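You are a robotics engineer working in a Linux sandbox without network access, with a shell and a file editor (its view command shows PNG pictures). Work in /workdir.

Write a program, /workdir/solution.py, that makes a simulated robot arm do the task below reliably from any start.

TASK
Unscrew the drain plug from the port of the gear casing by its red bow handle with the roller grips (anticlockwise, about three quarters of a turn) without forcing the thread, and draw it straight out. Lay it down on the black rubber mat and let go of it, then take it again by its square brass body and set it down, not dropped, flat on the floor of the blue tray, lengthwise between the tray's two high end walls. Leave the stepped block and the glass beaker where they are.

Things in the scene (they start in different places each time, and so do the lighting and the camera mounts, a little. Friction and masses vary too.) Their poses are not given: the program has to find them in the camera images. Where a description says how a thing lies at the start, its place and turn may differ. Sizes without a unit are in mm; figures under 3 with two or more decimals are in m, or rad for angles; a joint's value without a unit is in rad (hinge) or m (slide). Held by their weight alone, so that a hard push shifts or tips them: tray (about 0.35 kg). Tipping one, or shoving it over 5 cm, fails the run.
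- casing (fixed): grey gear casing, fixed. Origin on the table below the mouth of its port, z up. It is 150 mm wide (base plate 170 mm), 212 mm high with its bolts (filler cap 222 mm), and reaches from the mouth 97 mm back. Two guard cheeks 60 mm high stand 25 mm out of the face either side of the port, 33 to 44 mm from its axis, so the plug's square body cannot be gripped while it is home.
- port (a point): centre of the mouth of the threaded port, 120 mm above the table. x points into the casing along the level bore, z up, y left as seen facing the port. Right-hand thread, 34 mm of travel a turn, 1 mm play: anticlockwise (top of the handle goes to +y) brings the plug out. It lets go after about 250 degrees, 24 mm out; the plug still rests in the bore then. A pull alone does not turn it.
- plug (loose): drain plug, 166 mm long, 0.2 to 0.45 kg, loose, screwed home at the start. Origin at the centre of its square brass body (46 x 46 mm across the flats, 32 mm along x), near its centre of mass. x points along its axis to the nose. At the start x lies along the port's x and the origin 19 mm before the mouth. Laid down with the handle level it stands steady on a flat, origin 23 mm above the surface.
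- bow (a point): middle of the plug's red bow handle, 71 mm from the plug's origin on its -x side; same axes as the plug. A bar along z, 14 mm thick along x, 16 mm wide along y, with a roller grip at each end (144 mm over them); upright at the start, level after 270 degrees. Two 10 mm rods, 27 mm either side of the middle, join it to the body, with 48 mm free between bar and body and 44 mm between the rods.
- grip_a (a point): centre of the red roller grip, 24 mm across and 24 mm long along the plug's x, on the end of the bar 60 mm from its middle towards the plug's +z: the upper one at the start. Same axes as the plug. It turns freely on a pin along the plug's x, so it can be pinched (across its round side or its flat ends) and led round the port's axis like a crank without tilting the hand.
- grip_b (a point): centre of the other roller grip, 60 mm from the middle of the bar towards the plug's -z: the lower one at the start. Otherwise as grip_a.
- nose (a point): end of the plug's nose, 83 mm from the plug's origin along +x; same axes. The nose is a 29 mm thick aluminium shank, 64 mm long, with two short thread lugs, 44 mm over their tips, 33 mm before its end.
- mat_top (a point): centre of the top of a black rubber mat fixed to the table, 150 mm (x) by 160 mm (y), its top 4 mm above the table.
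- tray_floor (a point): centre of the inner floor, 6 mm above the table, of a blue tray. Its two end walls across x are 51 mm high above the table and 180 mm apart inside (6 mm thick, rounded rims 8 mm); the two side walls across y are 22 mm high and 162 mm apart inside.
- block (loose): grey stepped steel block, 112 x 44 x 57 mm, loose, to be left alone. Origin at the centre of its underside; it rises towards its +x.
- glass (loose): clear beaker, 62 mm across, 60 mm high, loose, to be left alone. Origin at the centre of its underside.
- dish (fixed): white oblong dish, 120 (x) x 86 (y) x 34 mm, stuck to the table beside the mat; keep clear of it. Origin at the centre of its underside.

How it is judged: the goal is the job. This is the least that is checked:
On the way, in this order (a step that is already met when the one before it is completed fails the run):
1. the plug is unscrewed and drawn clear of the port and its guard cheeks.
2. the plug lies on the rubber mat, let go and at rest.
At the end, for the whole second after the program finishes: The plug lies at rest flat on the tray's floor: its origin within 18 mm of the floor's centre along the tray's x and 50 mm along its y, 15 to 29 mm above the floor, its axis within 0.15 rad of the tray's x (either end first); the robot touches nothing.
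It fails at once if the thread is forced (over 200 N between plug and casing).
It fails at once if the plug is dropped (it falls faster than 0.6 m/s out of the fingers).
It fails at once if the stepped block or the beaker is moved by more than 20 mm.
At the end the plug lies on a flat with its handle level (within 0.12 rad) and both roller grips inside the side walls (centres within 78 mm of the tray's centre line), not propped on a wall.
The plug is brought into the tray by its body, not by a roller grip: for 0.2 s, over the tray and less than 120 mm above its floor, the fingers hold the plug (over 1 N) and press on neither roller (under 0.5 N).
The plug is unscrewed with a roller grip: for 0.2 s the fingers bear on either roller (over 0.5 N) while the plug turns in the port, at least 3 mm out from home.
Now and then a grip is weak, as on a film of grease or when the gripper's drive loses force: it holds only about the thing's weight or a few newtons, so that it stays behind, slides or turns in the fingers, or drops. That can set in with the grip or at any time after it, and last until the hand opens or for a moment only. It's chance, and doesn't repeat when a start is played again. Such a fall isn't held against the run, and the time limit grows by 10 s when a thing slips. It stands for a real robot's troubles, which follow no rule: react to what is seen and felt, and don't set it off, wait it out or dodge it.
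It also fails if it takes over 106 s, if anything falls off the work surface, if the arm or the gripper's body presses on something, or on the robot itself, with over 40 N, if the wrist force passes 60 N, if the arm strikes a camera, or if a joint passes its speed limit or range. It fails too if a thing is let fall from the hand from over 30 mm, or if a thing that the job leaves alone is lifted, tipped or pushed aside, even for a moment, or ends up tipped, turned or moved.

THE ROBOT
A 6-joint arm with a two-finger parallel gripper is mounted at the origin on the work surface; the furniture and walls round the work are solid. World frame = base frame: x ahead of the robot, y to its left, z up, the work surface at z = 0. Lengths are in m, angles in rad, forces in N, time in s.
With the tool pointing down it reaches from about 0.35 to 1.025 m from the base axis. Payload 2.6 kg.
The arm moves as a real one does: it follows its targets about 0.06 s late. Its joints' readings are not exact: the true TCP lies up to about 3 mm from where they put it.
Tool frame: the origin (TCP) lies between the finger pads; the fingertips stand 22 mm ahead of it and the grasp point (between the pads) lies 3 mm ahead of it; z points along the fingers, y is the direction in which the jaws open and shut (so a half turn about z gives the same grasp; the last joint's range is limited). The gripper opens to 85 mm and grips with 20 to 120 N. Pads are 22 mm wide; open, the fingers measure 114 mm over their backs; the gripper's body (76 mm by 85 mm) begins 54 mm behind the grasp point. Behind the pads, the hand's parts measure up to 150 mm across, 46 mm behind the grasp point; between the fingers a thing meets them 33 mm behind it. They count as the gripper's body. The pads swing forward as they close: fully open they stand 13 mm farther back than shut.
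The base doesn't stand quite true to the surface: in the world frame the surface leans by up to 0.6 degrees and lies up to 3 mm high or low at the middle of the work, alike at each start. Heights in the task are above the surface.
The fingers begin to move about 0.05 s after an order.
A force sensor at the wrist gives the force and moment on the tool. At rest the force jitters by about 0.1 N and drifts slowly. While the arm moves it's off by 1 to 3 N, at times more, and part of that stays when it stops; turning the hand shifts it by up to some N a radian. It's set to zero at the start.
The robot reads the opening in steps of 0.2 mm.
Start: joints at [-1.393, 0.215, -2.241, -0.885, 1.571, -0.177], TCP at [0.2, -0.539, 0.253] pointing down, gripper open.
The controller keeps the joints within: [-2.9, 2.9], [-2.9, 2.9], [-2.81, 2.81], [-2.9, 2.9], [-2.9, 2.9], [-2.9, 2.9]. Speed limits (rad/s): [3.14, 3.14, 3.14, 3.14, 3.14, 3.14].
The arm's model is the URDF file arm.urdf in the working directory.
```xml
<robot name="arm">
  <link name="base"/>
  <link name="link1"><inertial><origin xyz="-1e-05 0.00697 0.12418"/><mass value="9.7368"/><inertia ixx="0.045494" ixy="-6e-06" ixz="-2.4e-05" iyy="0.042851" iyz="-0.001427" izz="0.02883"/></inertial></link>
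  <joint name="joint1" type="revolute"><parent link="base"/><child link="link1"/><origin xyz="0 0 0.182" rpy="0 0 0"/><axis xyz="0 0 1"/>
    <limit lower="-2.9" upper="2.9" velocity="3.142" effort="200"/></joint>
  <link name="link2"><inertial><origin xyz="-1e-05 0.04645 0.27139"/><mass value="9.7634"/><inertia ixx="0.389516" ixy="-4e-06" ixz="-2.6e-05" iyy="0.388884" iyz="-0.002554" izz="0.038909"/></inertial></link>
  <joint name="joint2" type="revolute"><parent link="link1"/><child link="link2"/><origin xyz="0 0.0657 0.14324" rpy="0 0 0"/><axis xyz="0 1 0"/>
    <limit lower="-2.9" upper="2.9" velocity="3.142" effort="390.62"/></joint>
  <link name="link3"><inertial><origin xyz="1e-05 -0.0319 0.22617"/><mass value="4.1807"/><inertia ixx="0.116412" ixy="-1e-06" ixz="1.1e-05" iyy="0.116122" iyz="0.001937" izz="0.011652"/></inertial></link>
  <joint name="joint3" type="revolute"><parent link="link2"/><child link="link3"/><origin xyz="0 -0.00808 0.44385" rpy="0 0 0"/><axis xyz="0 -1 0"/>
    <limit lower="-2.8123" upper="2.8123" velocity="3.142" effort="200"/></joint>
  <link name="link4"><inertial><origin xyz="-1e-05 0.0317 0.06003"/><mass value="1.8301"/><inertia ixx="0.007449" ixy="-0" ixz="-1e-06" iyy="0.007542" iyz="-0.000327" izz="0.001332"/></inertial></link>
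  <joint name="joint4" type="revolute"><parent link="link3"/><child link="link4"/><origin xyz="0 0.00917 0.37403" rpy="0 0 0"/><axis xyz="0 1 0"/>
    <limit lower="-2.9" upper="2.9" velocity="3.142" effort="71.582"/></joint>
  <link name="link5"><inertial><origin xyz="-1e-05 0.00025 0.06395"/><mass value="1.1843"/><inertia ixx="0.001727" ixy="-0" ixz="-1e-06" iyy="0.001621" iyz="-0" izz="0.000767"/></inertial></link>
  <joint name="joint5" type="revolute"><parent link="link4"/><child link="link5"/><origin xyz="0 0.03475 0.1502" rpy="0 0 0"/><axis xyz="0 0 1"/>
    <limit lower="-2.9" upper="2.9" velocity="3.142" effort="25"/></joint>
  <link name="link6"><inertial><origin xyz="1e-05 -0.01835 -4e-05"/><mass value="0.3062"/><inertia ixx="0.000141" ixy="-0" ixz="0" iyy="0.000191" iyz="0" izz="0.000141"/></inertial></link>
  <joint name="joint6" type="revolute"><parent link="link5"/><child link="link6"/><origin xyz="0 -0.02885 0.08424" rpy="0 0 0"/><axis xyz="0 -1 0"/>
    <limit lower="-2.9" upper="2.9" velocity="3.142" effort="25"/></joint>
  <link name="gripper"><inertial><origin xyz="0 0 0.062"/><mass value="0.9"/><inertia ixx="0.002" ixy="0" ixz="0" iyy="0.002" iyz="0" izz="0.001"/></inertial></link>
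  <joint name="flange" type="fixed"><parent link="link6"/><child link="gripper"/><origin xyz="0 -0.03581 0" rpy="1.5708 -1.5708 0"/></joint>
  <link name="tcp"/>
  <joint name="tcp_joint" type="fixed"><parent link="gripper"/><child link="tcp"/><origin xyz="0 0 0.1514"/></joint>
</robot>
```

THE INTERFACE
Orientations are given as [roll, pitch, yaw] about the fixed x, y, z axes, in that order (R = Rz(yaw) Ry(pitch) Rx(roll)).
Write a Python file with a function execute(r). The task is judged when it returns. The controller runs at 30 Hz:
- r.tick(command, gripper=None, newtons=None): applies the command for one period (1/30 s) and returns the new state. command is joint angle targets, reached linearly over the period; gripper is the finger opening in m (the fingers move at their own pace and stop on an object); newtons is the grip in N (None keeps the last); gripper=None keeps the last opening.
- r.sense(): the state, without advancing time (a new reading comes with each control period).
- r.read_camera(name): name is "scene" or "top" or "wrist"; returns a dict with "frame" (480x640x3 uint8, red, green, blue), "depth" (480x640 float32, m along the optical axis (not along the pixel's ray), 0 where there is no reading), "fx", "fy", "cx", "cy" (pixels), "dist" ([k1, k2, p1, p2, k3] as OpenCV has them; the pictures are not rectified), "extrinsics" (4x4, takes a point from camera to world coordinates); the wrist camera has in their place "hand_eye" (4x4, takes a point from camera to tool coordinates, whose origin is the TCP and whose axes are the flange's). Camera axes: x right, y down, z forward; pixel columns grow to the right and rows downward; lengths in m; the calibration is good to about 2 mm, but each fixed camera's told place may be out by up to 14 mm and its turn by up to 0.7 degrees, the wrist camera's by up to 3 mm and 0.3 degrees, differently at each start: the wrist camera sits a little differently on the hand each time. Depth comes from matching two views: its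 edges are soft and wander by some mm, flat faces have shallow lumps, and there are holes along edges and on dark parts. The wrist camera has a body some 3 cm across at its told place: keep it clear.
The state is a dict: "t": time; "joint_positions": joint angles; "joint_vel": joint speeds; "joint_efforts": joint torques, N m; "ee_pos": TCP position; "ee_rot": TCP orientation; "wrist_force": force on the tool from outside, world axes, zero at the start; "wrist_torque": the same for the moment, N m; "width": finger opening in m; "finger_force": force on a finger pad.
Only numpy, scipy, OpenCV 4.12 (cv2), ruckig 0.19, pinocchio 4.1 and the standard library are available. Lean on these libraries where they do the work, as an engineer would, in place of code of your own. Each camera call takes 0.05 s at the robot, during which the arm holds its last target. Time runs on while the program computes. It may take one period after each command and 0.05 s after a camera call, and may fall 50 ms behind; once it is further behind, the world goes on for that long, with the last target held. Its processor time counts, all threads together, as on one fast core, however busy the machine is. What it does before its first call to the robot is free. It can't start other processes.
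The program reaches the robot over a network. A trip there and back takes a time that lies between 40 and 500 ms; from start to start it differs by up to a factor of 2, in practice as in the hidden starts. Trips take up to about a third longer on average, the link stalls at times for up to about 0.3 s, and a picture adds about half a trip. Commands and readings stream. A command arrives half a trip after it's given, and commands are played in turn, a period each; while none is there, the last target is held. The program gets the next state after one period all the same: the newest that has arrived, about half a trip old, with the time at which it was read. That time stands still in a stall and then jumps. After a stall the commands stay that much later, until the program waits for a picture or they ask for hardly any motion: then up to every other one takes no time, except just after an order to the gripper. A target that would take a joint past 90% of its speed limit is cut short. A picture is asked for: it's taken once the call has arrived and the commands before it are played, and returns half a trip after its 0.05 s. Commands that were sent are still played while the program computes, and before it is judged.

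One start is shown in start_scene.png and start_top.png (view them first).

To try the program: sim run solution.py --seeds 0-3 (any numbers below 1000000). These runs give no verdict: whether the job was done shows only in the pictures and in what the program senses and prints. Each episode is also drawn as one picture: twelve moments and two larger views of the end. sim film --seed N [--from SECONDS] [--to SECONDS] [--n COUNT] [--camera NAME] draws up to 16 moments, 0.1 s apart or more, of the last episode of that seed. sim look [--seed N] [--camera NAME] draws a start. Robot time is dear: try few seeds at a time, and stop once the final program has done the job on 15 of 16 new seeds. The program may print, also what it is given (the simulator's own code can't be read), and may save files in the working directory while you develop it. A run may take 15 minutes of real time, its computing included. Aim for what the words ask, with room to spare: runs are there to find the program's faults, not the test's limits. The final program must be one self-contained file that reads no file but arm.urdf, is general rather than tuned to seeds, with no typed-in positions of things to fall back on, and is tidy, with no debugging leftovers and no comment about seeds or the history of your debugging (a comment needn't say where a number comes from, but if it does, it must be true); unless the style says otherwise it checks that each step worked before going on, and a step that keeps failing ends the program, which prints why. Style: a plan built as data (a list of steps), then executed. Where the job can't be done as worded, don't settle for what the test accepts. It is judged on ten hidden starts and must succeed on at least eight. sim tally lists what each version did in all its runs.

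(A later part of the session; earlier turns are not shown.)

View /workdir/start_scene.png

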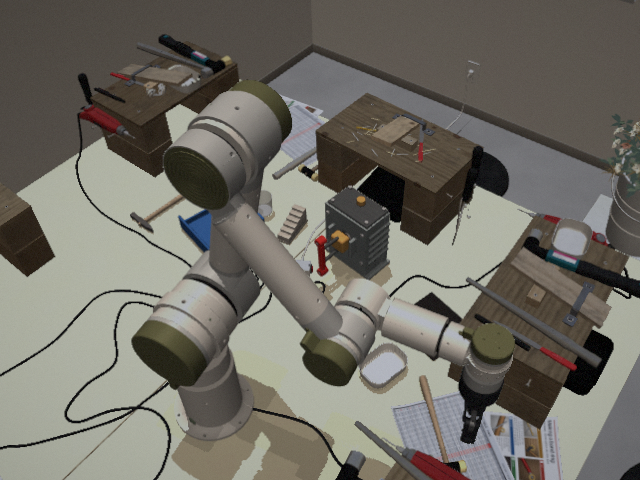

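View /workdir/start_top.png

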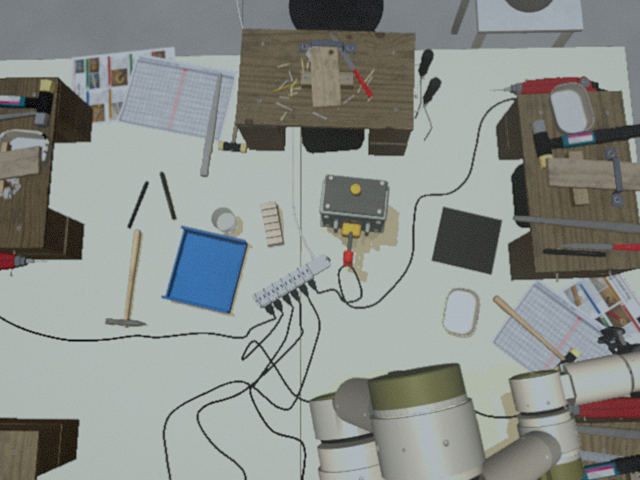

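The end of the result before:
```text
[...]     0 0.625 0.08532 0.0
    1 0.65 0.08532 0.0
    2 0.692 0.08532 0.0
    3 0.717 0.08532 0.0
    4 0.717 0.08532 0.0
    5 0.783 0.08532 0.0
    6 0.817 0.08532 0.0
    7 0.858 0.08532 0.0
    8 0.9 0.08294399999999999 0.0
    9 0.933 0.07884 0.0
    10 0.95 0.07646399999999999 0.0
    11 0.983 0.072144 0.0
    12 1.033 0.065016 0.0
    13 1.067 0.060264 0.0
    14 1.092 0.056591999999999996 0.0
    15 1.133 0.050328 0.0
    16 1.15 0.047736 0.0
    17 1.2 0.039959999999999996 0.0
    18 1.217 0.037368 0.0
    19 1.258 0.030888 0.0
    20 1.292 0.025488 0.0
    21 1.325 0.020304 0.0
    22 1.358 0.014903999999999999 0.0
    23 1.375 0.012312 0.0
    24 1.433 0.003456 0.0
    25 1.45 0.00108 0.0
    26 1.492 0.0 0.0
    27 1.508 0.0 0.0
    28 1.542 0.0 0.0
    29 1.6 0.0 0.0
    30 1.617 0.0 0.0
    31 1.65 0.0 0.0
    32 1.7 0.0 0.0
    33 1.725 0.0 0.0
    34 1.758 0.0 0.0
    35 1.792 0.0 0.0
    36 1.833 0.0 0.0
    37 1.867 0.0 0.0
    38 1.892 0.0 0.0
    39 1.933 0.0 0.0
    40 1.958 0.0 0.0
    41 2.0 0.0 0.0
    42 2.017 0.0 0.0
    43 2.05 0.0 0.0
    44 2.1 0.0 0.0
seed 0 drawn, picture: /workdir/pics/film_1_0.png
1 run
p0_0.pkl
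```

```bash
cd /workdir; cat > u.py <<'E'
import pickle,numpy as np,cv2
def cloud(c,T):
    K=np.array([[c['fx'],0,c['cx']],[0,c['fy'],c['cy']],[0,0,1]])
    uv=np.stack(np.meshgrid(np.arange(640.),np.arange(480.)),-1).reshape(-1,1,2)
    n=cv2.undistortPoints(uv,K,np.array(c['dist'])).reshape(480,640,2)
    P=np.dstack([n,np.ones((480,640))])*c['depth'][...,None]
    T=np.array(T);return P@T[:3,:3].T+T[:3,3]
def col(z,lo,hi,m=None):
    o=cv2.applyColorMap((np.clip((z-lo)/(hi-lo),0,1)*255).astype(np.uint8),cv2.COLORMAP_TURBO)
    if m is not None:o[~m]=0
    return o
E
python3 -c "
from u import *
D=pickle.load(open('d/p0_0.pkl','rb'));c=D['top'];P=cloud(c,c['extrinsics']);m=c['depth']>0
cv2.imwrite('m.png',cv2.resize(np.vstack([np.hstack([c['frame'][...,::-1],col(P[...,2],0,.4,m)]),np.hstack([col(P[...,2],-.03,.07,m),D['closed']['frame'][...,::-1]])]),None,fx=1.5,fy=1.5))
for n,(u,v) in dict(cap=(356,188),red=(348,260),tray=(208,270),mat=(467,240),deskfar=(330,120),deskR1=(530,200),deskR2=(545,270),deskL=(30,230),strip=(295,280),dish=(461,312)).items(): print(n,P[v,u].round(3))
"
```

View /workdir/m.png

View /workdir/pics/film_1_0.png

```text
cap [ 0.627 -0.012  0.059]
red [0.448 0.008 0.013]
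tray [0.424 0.367 0.013]
mat [0.286 0.063 1.523]
deskfar [0.286 0.063 1.523]
deskR1 [0.286 0.063 1.523]
deskR2 [ 0.403 -0.425  0.209]
deskL [0.495 0.727 0.223]
strip [0.396 0.143 0.034]
dish [ 0.315 -0.279  0.007]
```

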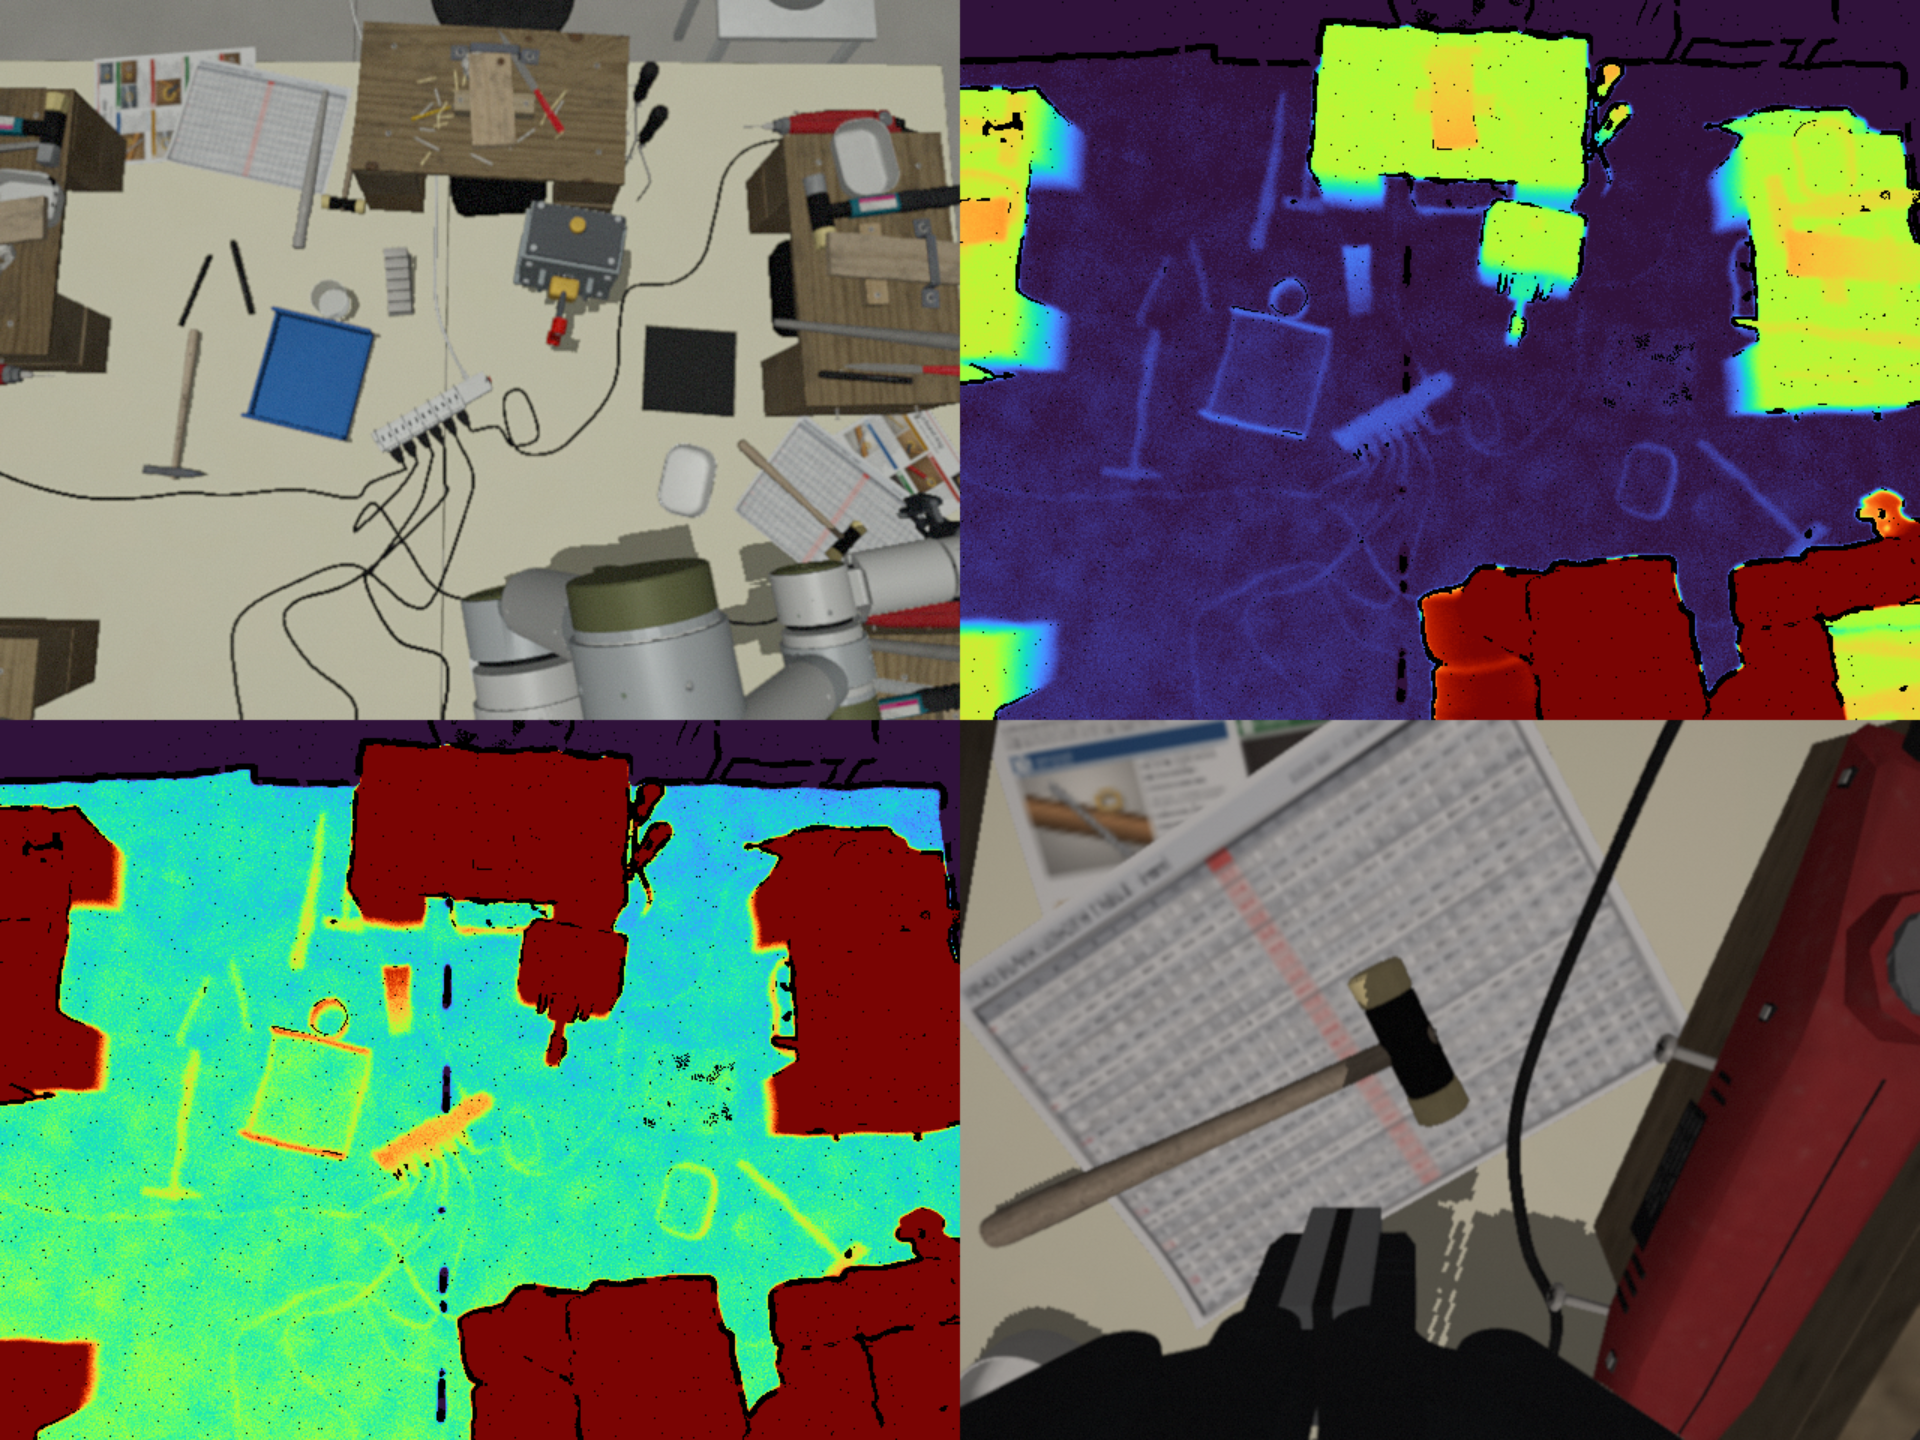

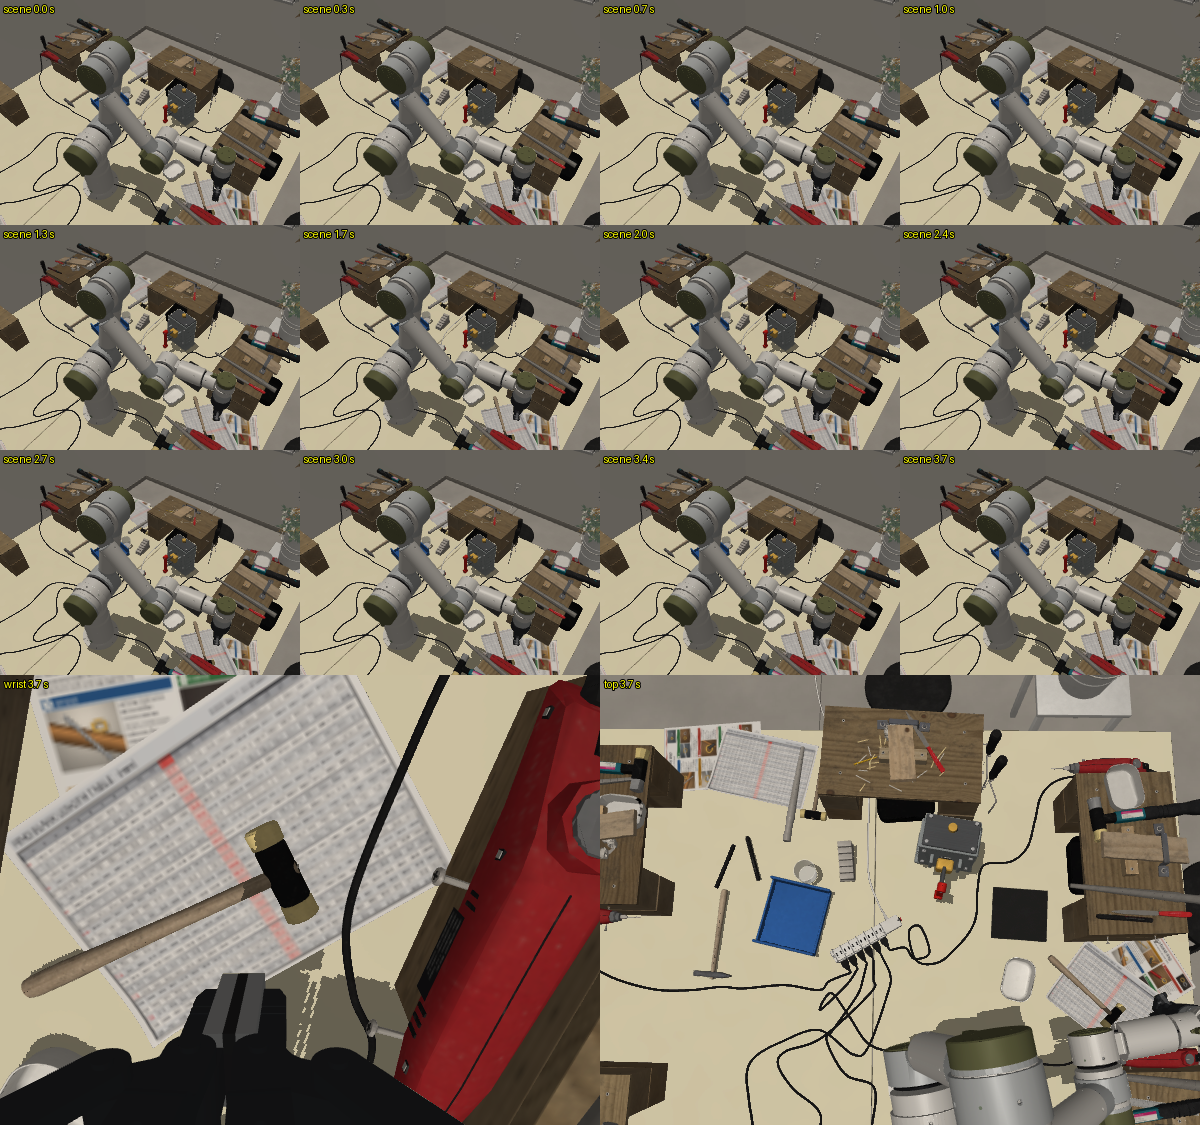

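```bash
cd /workdir; python3 -c "
from u import *
D=pickle.load(open('d/p0_0.pkl','rb'));c=D['top'];P=cloud(c,c['extrinsics']);H=cv2.cvtColor(c['frame'],cv2.COLOR_RGB2HSV)
for n,(u,v) in dict(cap=(385,149),red=(372,217),body=(376,191),tray=(208,250),mat=(460,248),rod=(523,216),deskR=(540,240),deskfar=(380,115),cas=(370,155),tab=(400,350)).items(): print(n,P[v,u].round(3),H[v,u])
"
cat > p1.py <<'E'
import pickle,numpy as np,os,cv2,pinocchio as pin
from scipy.spatial.transform import Rotation as Rot
M=pin.buildModelFromUrdf('arm.urdf');Dt=M.createData();F=M.getFrameId('tcp')
def fk(q):
    pin.framesForwardKinematics(M,Dt,q);return Dt.oMf[F].homogeneous.copy()
def ik(p,R,q):
    q=q.copy()
    for _ in range(100):
        T=fk(q);e=np.r_[p-T[:3,3],pin.log3(R@T[:3,:3].T)]
        if np.abs(e).max()<1e-6:break
        d=np.linalg.solve(pin.computeFrameJacobian(M,Dt,q,F,pin.LOCAL_WORLD_ALIGNED),e);q+=d*min(1,.3/np.abs(d).max())
    return q
def cloud(c,T):
    K=np.array([[c['fx'],0,c['cx']],[0,c['fy'],c['cy']],[0,0,1]])
    uv=np.stack(np.meshgrid(np.arange(640.),np.arange(480.)),-1).reshape(-1,1,2)
    n=cv2.undistortPoints(uv,K,np.array(c['dist'])).reshape(480,640,2)
    P=np.dstack([n,np.ones((480,640))])*c['depth'][...,None]
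    T=np.array(T);return P@T[:3,:3].T+T[:3,3]
def down(y):return Rot.from_euler('xyz',[np.pi,0,y]).as_matrix()
def big(m,P):
    n,l,s,_=cv2.connectedComponentsWithStats(m.astype(np.uint8));return np.median(P[l==1+s[1:,4].argmax()],0)
def execute(r):
    D={};c=D['top']=r.read_camera('top');P=cloud(c,c['extrinsics']);h,s,v=cv2.split(cv2.cvtColor(c['frame'],cv2.COLOR_RGB2HSV));z=P[...,2]
    w=(P[...,0]>.3)&(P[...,0]<.72)&(P[...,1]>-.38)&(P[...,1]<.55)&(c['depth']>0)
    red=big(w&(abs(P[...,1])<.2)&((h<8)|(h>172))&(s>150)&(z>.15),P);tray=big(w&(abs(h-107.)<10)&(s>130),P);mat=big(w&(v<70)&(z<.03),P)
    print(red,tray,mat)
    q=r.sense()['joint_positions']
    def go(p,R,name=None,T=1.5,g=None):
        nonlocal q
        q1=ik(np.array(p),R,q);n=int(T*30)
        for i in range(1,n+1):
            u=i/n;r.tick(q+(q1-q)*(10*u**3-15*u**4+6*u**5),gripper=g)
        q=q1
        if name:
            for i in range(8):r.tick(q)
            c=r.read_camera('wrist');s=r.tick(q);c['T']=fk(s['joint_positions']);c['Tc']=fk(q);c['s']=s;D[name]=c
            print(name,q.round(2),(s['joint_positions']-q).round(4),(s['ee_pos']-p).round(4),s['wrist_force'].round(1),s['wrist_torque'].round(2))
    T=fk(q);go(T[:3,3]+[0,0,.13],T[:3,:3],T=.8)
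    go([*mat[:2],.36],down(0),T=1.5)
    go([red[0],red[1],.33],down(np.pi/2),'c1')
    go([red[0],red[1],.24],down(np.pi/2),'c2')
    go([red[0]-.06,red[1]+.02,.27],Rot.from_euler('y',-.45).as_matrix()@down(np.pi/2),'c3')
    go([red[0],red[1],.30],down(-np.pi/2),'c4',T=2.5)
    go([*mat[:2],.30],down(0))
    go([mat[0]+.02,mat[1],.2],down(0),'mat')
    go([*mat[:2],.33],down(0),T=1)
    go([*tray[:2],.33],down(0),T=2)
    go([tray[0]+.03,tray[1],.22],down(0),'tray')
    pickle.dump(D,open('d/p1_%d.pkl'%len(os.listdir('d')),'wb'))
E
sim run p1.py --seeds 0-1; ls d
cat > v.py <<'E'
from u import *
import sys
D=pickle.load(open(sys.argv[1],'rb'));A=[];B=[]
for n in ['c1','c2','c3','c4','mat','tray']:
    c=D[n];P=cloud(c,c['T']@c['hand_eye']);A.append(c['frame'][...,::-1]);B.append(col(P[...,2],-.01,.24 if n[0]=='c' else .06,c['depth']>0))
cv2.imwrite('m.png',np.vstack([np.hstack(x) for x in (A[:3],B[:3],A[3:],B[3:])]))
E
python3 v.py d/p1_1.pkl
```

View /workdir/m.png

```text
cap [ 0.682 -0.072  0.216] [ 23 168 173]
red [ 0.527 -0.041  0.195] [  1 203 175]
body [ 0.601 -0.056  0.14 ] [ 22 156 181]
tray [0.476 0.37  0.006] [105 185 152]
mat [ 0.479 -0.282  0.009] [15 14 37]
rod [0.286 0.063 1.523] [ 34  19 110]
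deskR [ 0.47  -0.416  0.215] [19 96 96]
deskfar [ 0.764 -0.062  0.213] [ 20 103 106]
cas [ 0.67  -0.038  0.21 ] [105  14  75]
tab [ 0.22  -0.122  0.006] [ 29  34 182]
seed 0: ran (21.51 s)
  peaks (forces smoothed over 0.04 s; joint_speed as a share of its limit): {'wrist_N': 2.75, 'joint_speed': 0.8}
  printed:
    [ 0.53019846 -0.04150842  0.18492558] [0.47786655 0.37148627 0.01302244] [ 0.48391892 -0.28024646  0.00700174]
    c1 [-0.27 -0.03 -2.24 -0.64  1.57 -1.84] [-0.0003 -0.0003  0.0003  0.0001  0.     -0.    ] [ 0.0001 -0.0002  0.0003] [-2.4 -5.7 -0.3] [-0.19  0.08  0.06]
    c2 [-0.27  0.17 -2.37 -0.96  1.57 -1.84] [ 0.0003 -0.      0.0003 -0.0003 -0.     -0.    ] [0.0002 0.0001 0.0002] [-2.2 -5.7  0.1] [-0.19  0.08  0.06]
    c3 [-0.33  0.36 -2.8  -2.01  1.71 -1.87] [ 0.0002 -0.0003  0.0004  0.0001 -0.0003  0.    ] [ 0.0002 -0.      0.0002] [-2.1 -5.7 -0.7] [-0.21  0.45 -0.04]
    c4 [-0.27  0.03 -2.29 -0.74  1.57  1.3 ] [-0.0001  0.0004 -0.0008 -0.0004  0.0006 -0.0002] [-0.0002  0.0001 -0.0005] [ 0.9 -0.3 -0.1] [-0.01 -0.02  0.  ]
    mat [-0.68  0.35 -2.29 -1.06  1.57 -0.68] [ 0.0001  0.0002  0.0001 -0.0001 -0.0004 -0.0001] [ 0.     -0.     -0.0001] [-3.5 -1.5  0.1] [-0.06  0.12  0.02]
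    tray [ 0.47  0.38 -2.13 -0.94  1.57  0.47] [ 0.      0.0002  0.0004 -0.0002 -0.0004  0.0001] [0.0002 0.     0.0001] [-3.4 -1.4  0.4] [-0.04  0.12  0.03]
seed 1: ran (21.67 s)
  peaks (forces smoothed over 0.04 s; joint_speed as a share of its limit): {'wrist_N': 8.74, 'joint_speed': 0.9}
  printed:
    [ 0.47711115 -0.0360613   0.17046697] [ 0.46931117 -0.26523169 -0.00325384] [0.5030032  0.37941528 0.00120482]
    c1 [-0.29 -0.16 -2.35 -0.62  1.57 -1.86] [-0.0006  0.0004  0.0008  0.0003  0.      0.0005] [ 0.0003 -0.0004  0.0002] [-1.9  4.1 -0.1] [0.02 0.01 0.05]
    c2 [-0.29  0.06 -2.5  -0.99  1.57 -1.86] [-0.0007 -0.0001  0.0004 -0.0002  0.      0.    ] [ 0.0002 -0.0004  0.0002] [-2.1  4.1 -0. ] [0.02 0.01 0.04]
    c3 [-0.37  0.4  -2.96 -2.21  1.73 -1.91] [ 2.000e-04  7.000e-04  1.434e-01  1.000e-04 -3.000e-04 -1.000e-04] [ 0.0596 -0.023   0.0359] [-2.6  4.  -0.7] [0.04 0.47 0.07]
    c4 [-0.29 -0.1  -2.41 -0.73  1.57  1.28] [-0.0001  0.0002 -0.0004 -0.0004  0.0005 -0.0002] [-0.0001  0.0001 -0.0002] [-0.5 -0.4 -0.1] [-0.01  0.01 -0.01]
    mat [ 0.47  0.45 -2.09 -0.97  1.57  0.47] [ 0.0001 -0.      0.0004 -0.0003 -0.      0.    ] [0.0002 0.0002 0.0002] [0.6 2.3 0.1] [ 0.01 -0.01  0.04]
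    tray [-0.67  0.28 -2.3  -1.01  1.57 -0.67] [ 0.0001  0.0001  0.0004 -0.0003  0.0002 -0.0001] [ 0.0003 -0.0001  0.0002] [0.7 2.4 0.1] [0.02 0.   0.03]
seed 0 drawn, picture: /workdir/pics/film_3_0.png
seed 1 drawn, picture: /workdir/pics/film_3_1.png
2 run
p0_0.pkl
p1_1.pkl
p1_2.pkl
```

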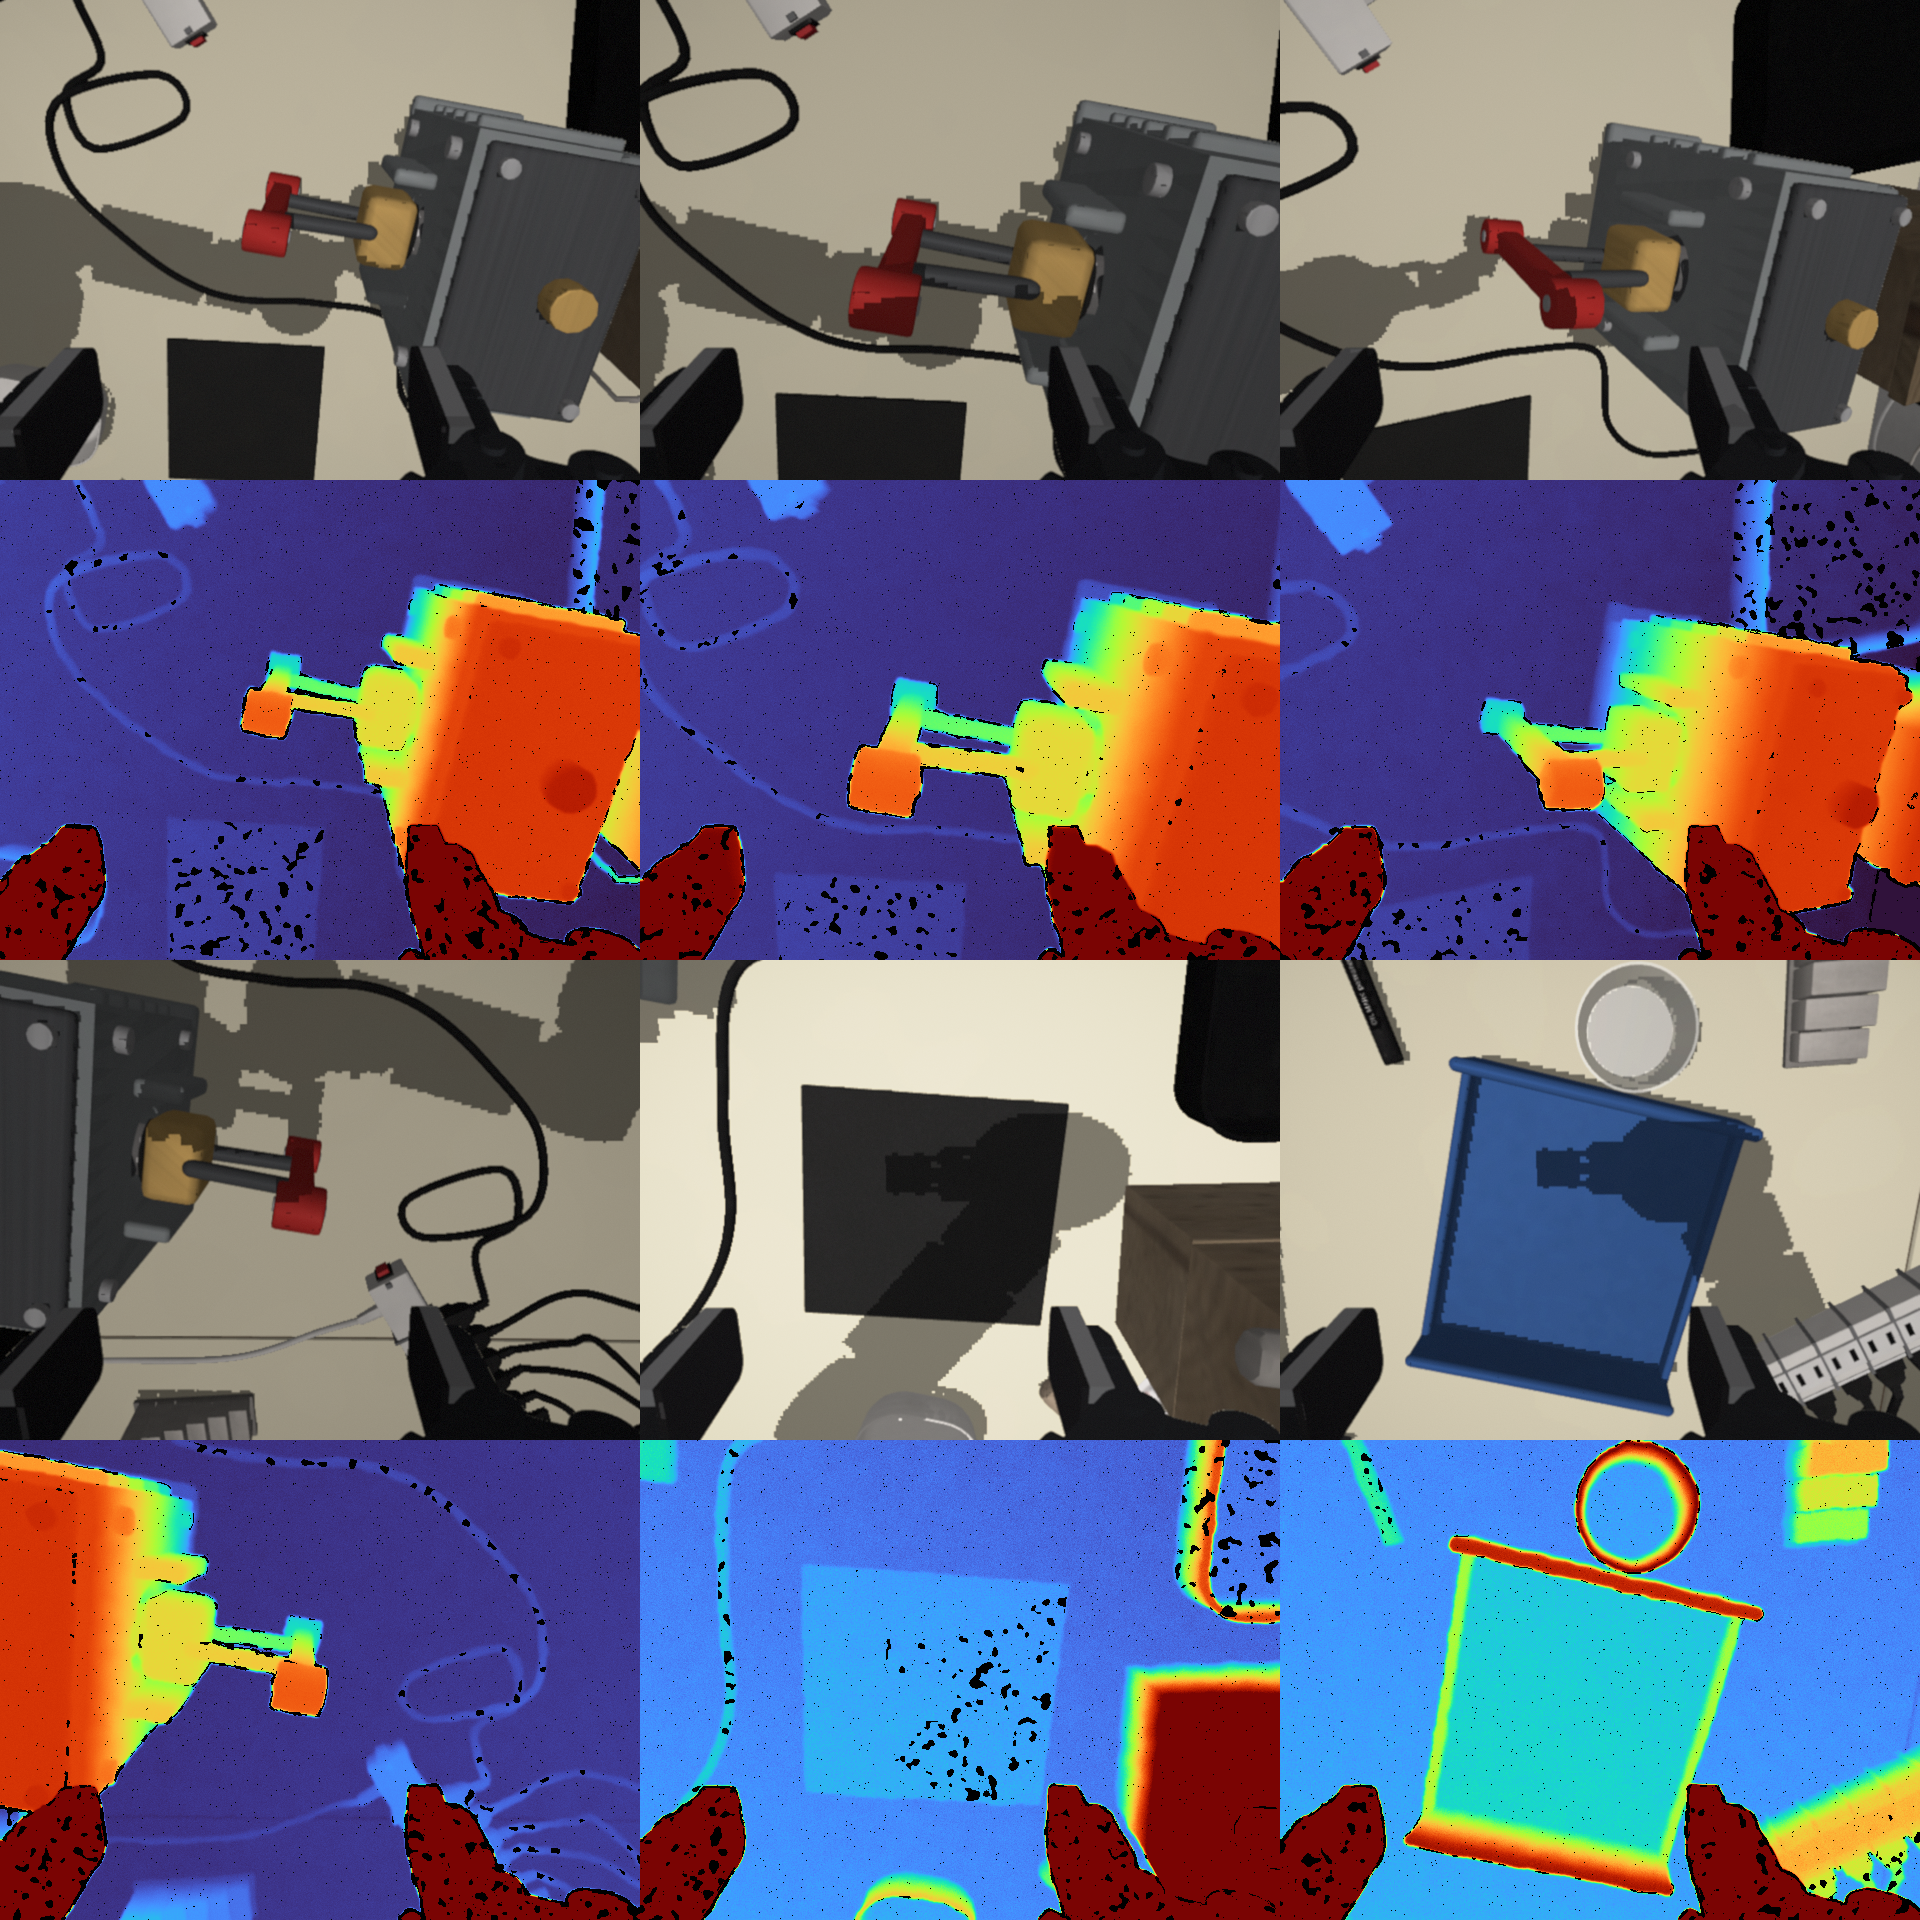

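```bash
cd /workdir; cat > f1.py <<'E'
from u import *
import time
from scipy.optimize import least_squares
from scipy.spatial.transform import Rotation as Rot
np.set_printoptions(suppress=True,precision=2,linewidth=160)
def ext(d):return np.linalg.norm(np.maximum(d,0),axis=-1)+np.minimum(d.max(-1),0)
def sbody(p):return ext(np.abs(p)-[.013,.020,.020])-.003
def shandle(p):
    a=np.abs(p);return np.minimum(ext(a-[.007,.008,.055]),ext(np.stack([a[...,0]-.012,np.hypot(a[...,1],a[...,2]-.06)-.012],-1)))
rows=[]
for f in (1,2):
  D=pickle.load(open(f'd/p1_{f}.pkl','rb'));ims=[np.zeros((800,900,3),np.uint8) for _ in range(2)]
  for n in ['c1','c2','c3','c4']:
    c=D[n];P=cloud(c,c['T']@c['hand_eye']);h,s,v=cv2.split(cv2.cvtColor(c['frame'],cv2.COLOR_RGB2HSV));z=P[...,2];ok=c['depth']>0
    er=lambda m:cv2.erode(m.astype(np.uint8),np.ones((5,5)))>0
    R=P[er(((h<8)|(h>172))&(s>130))&ok&(z>.05)&(z<.2)];B=P[er((h>12)&(h<32)&(s>110))&ok&(z>.09)&(z<.16)]
    B=B[np.linalg.norm(B-np.median(B,0),axis=1)<.05]
    b=np.median(B,0);d=b-np.median(R,0);R0=Rot.from_euler('z',np.arctan2(d[1],d[0]))
    def res(x):
        M=(Rot.from_rotvec(x[3:])*R0).as_matrix();return np.r_[shandle((R[::5]-x[:3])@M),sbody((B[::5]-x[:3])@M)]*1000
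    t=time.time();o=least_squares(res,np.r_[b[:2],.12,0,0,0],loss='cauchy',x_scale=[.01]*3+[.1]*3);Rm=Rot.from_rotvec(o.x[3:])*R0
    L=(P[ok]-o.x[:3])@Rm.as_matrix()
    W=P[ok];F=W[(abs(L[:,0]-.02)<.006)&(abs(L[:,1])<.07)&(L[:,2]>-.1)&(L[:,2]<.065)]
    def plane(X,y):
        A=np.c_[X,np.ones(len(X))];k=np.ones(len(X),bool)
        for th in(.004,.002,.001,.001,.001):w=np.linalg.lstsq(A[k],y[k],rcond=None)[0];k=abs(A@w-y)<th
        return w
    w=plane(F[:,1:]-o.x[1:3],F[:,0]-o.x[0]);G=W[abs(W[:,2])<.01];g=plane(G[:,:2]-o.x[:2],G[:,2])
    print(f,n,o.x[:3]*1000,Rm.as_euler('xyz',degrees=True),'a',(o.x[:3]+Rm.apply([-.071,0,.06]))*1000,'rms',np.median(abs(o.fun)).round(2),'face',np.degrees(np.arctan(-w[:2])),round(w[2]*1000,1),'tab',np.degrees(g[:2]),round(g[2]*1000,1))
    C=c['frame'][ok][:,::-1]
    for im,ax,k in((ims[0],1,(L[:,2]>-.1)&(L[:,2]<.073)),(ims[1],2,abs(L[:,1])<.05)):
        u=(L[k,0]*5000+500).astype(int);vv=(400-L[k,ax]*5000).astype(int);j=(u>=0)&(u<900)&(vv>=0)&(vv<800);im[vv[j],u[j]]=np.minimum(C[k][j]*1.6,255)
    Pt=cloud(c,c['hand_eye'])[ok];Pt=Pt[(Pt[:,2]<.02)&(Pt[:,2]>-.02)&(abs(Pt[:,0])<.008)&(abs(abs(Pt[:,1])-.0425)<.006)&(Pt[:,2]<.003)]
    print('   pads',np.median(Pt[Pt[:,1]>0,1])*1000,np.median(Pt[Pt[:,1]<0,1])*1000)
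  print(np.array(c['hand_eye'])[:3,3]*1000,c['fx'])
  rows.append(np.hstack(ims))
cv2.imwrite('m.png',np.vstack(rows))
E
python3 f1.py
```

View /workdir/m.png

```text
1 c1 [590.5  -58.29 118.71] [ -0.22  -3.28 -17.  ] a [519.5  -36.35 174.55] rms 1.38 face [-9.55 -1.4 ] 20.3 tab [-0.91  0.15] -0.3
   pads 44.036744808281604 -41.511896638894015
1 c2 [591.23 -58.3  118.98] [ -0.16  -7.09 -11.47] a [514.96 -42.66 169.76] rms 2.03 face [-9.9  -0.97] 20.5 tab [-0.93  0.14] -0.0
   pads 44.03043145741243 -41.42069712710657
1 c3 [598.76 -60.27 125.39] [  5.44 -87.8  -16.02] a [537.21 -48.51  56.73] rms 13.18 face [ -7.71 -15.14] -8.0 tab [-0.72  0.31] -0.2
   pads 44.02631899169113 -41.44822447076273
1 c4 [590.24 -51.22 119.98] [ 0.41 -4.04 -4.14] a [515.36 -46.24 174.83] rms 1.32 face [-10.12  -0.59] 20.8 tab [-0.44  0.22] 0.9
   pads 44.04782673216941 -41.4940901032124
[  76.18   18.91 -120.56] 524.266358688524
2 c1 [551.5  -40.76 118.68] [ 0.31 -1.93 13.19] a [480.51 -57.73 176.25] rms 1.2 face [12.72 -1.2 ] 17.6 tab [-0.76  0.15] -0.4
   pads 40.89044082278419 -44.463011664946734
2 c2 [548.75 -41.38 118.92] [ 0.26 -4.84 13.31] a [475.04 -59.1  172.72] rms 1.73 face [12.76 -0.63] 21.7 tab [-0.73  0.12] 0.1
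   pads 40.93341542074603 -44.51142309031686
2 c3 [551.72 -41.28 118.66] [ 0.26 -1.94 12.04] a [480.39 -56.77 176.22] rms 48.56 face [12.61 -0.54] 19.6 tab [-0.48  0.35] -0.2
   pads 40.97733755242934 -44.50384664394886
2 c4 [554.13 -34.64 119.32] [ 0.71 -1.55 13.44] a [483.7  -52.23 177.38] rms 1.09 face [12.77 -0.67] 19.5 tab [-0.64  0.27] 0.2
   pads 40.91630583239636 -44.51150005884511
[  76.18   18.91 -120.55] 524.266358688524
```

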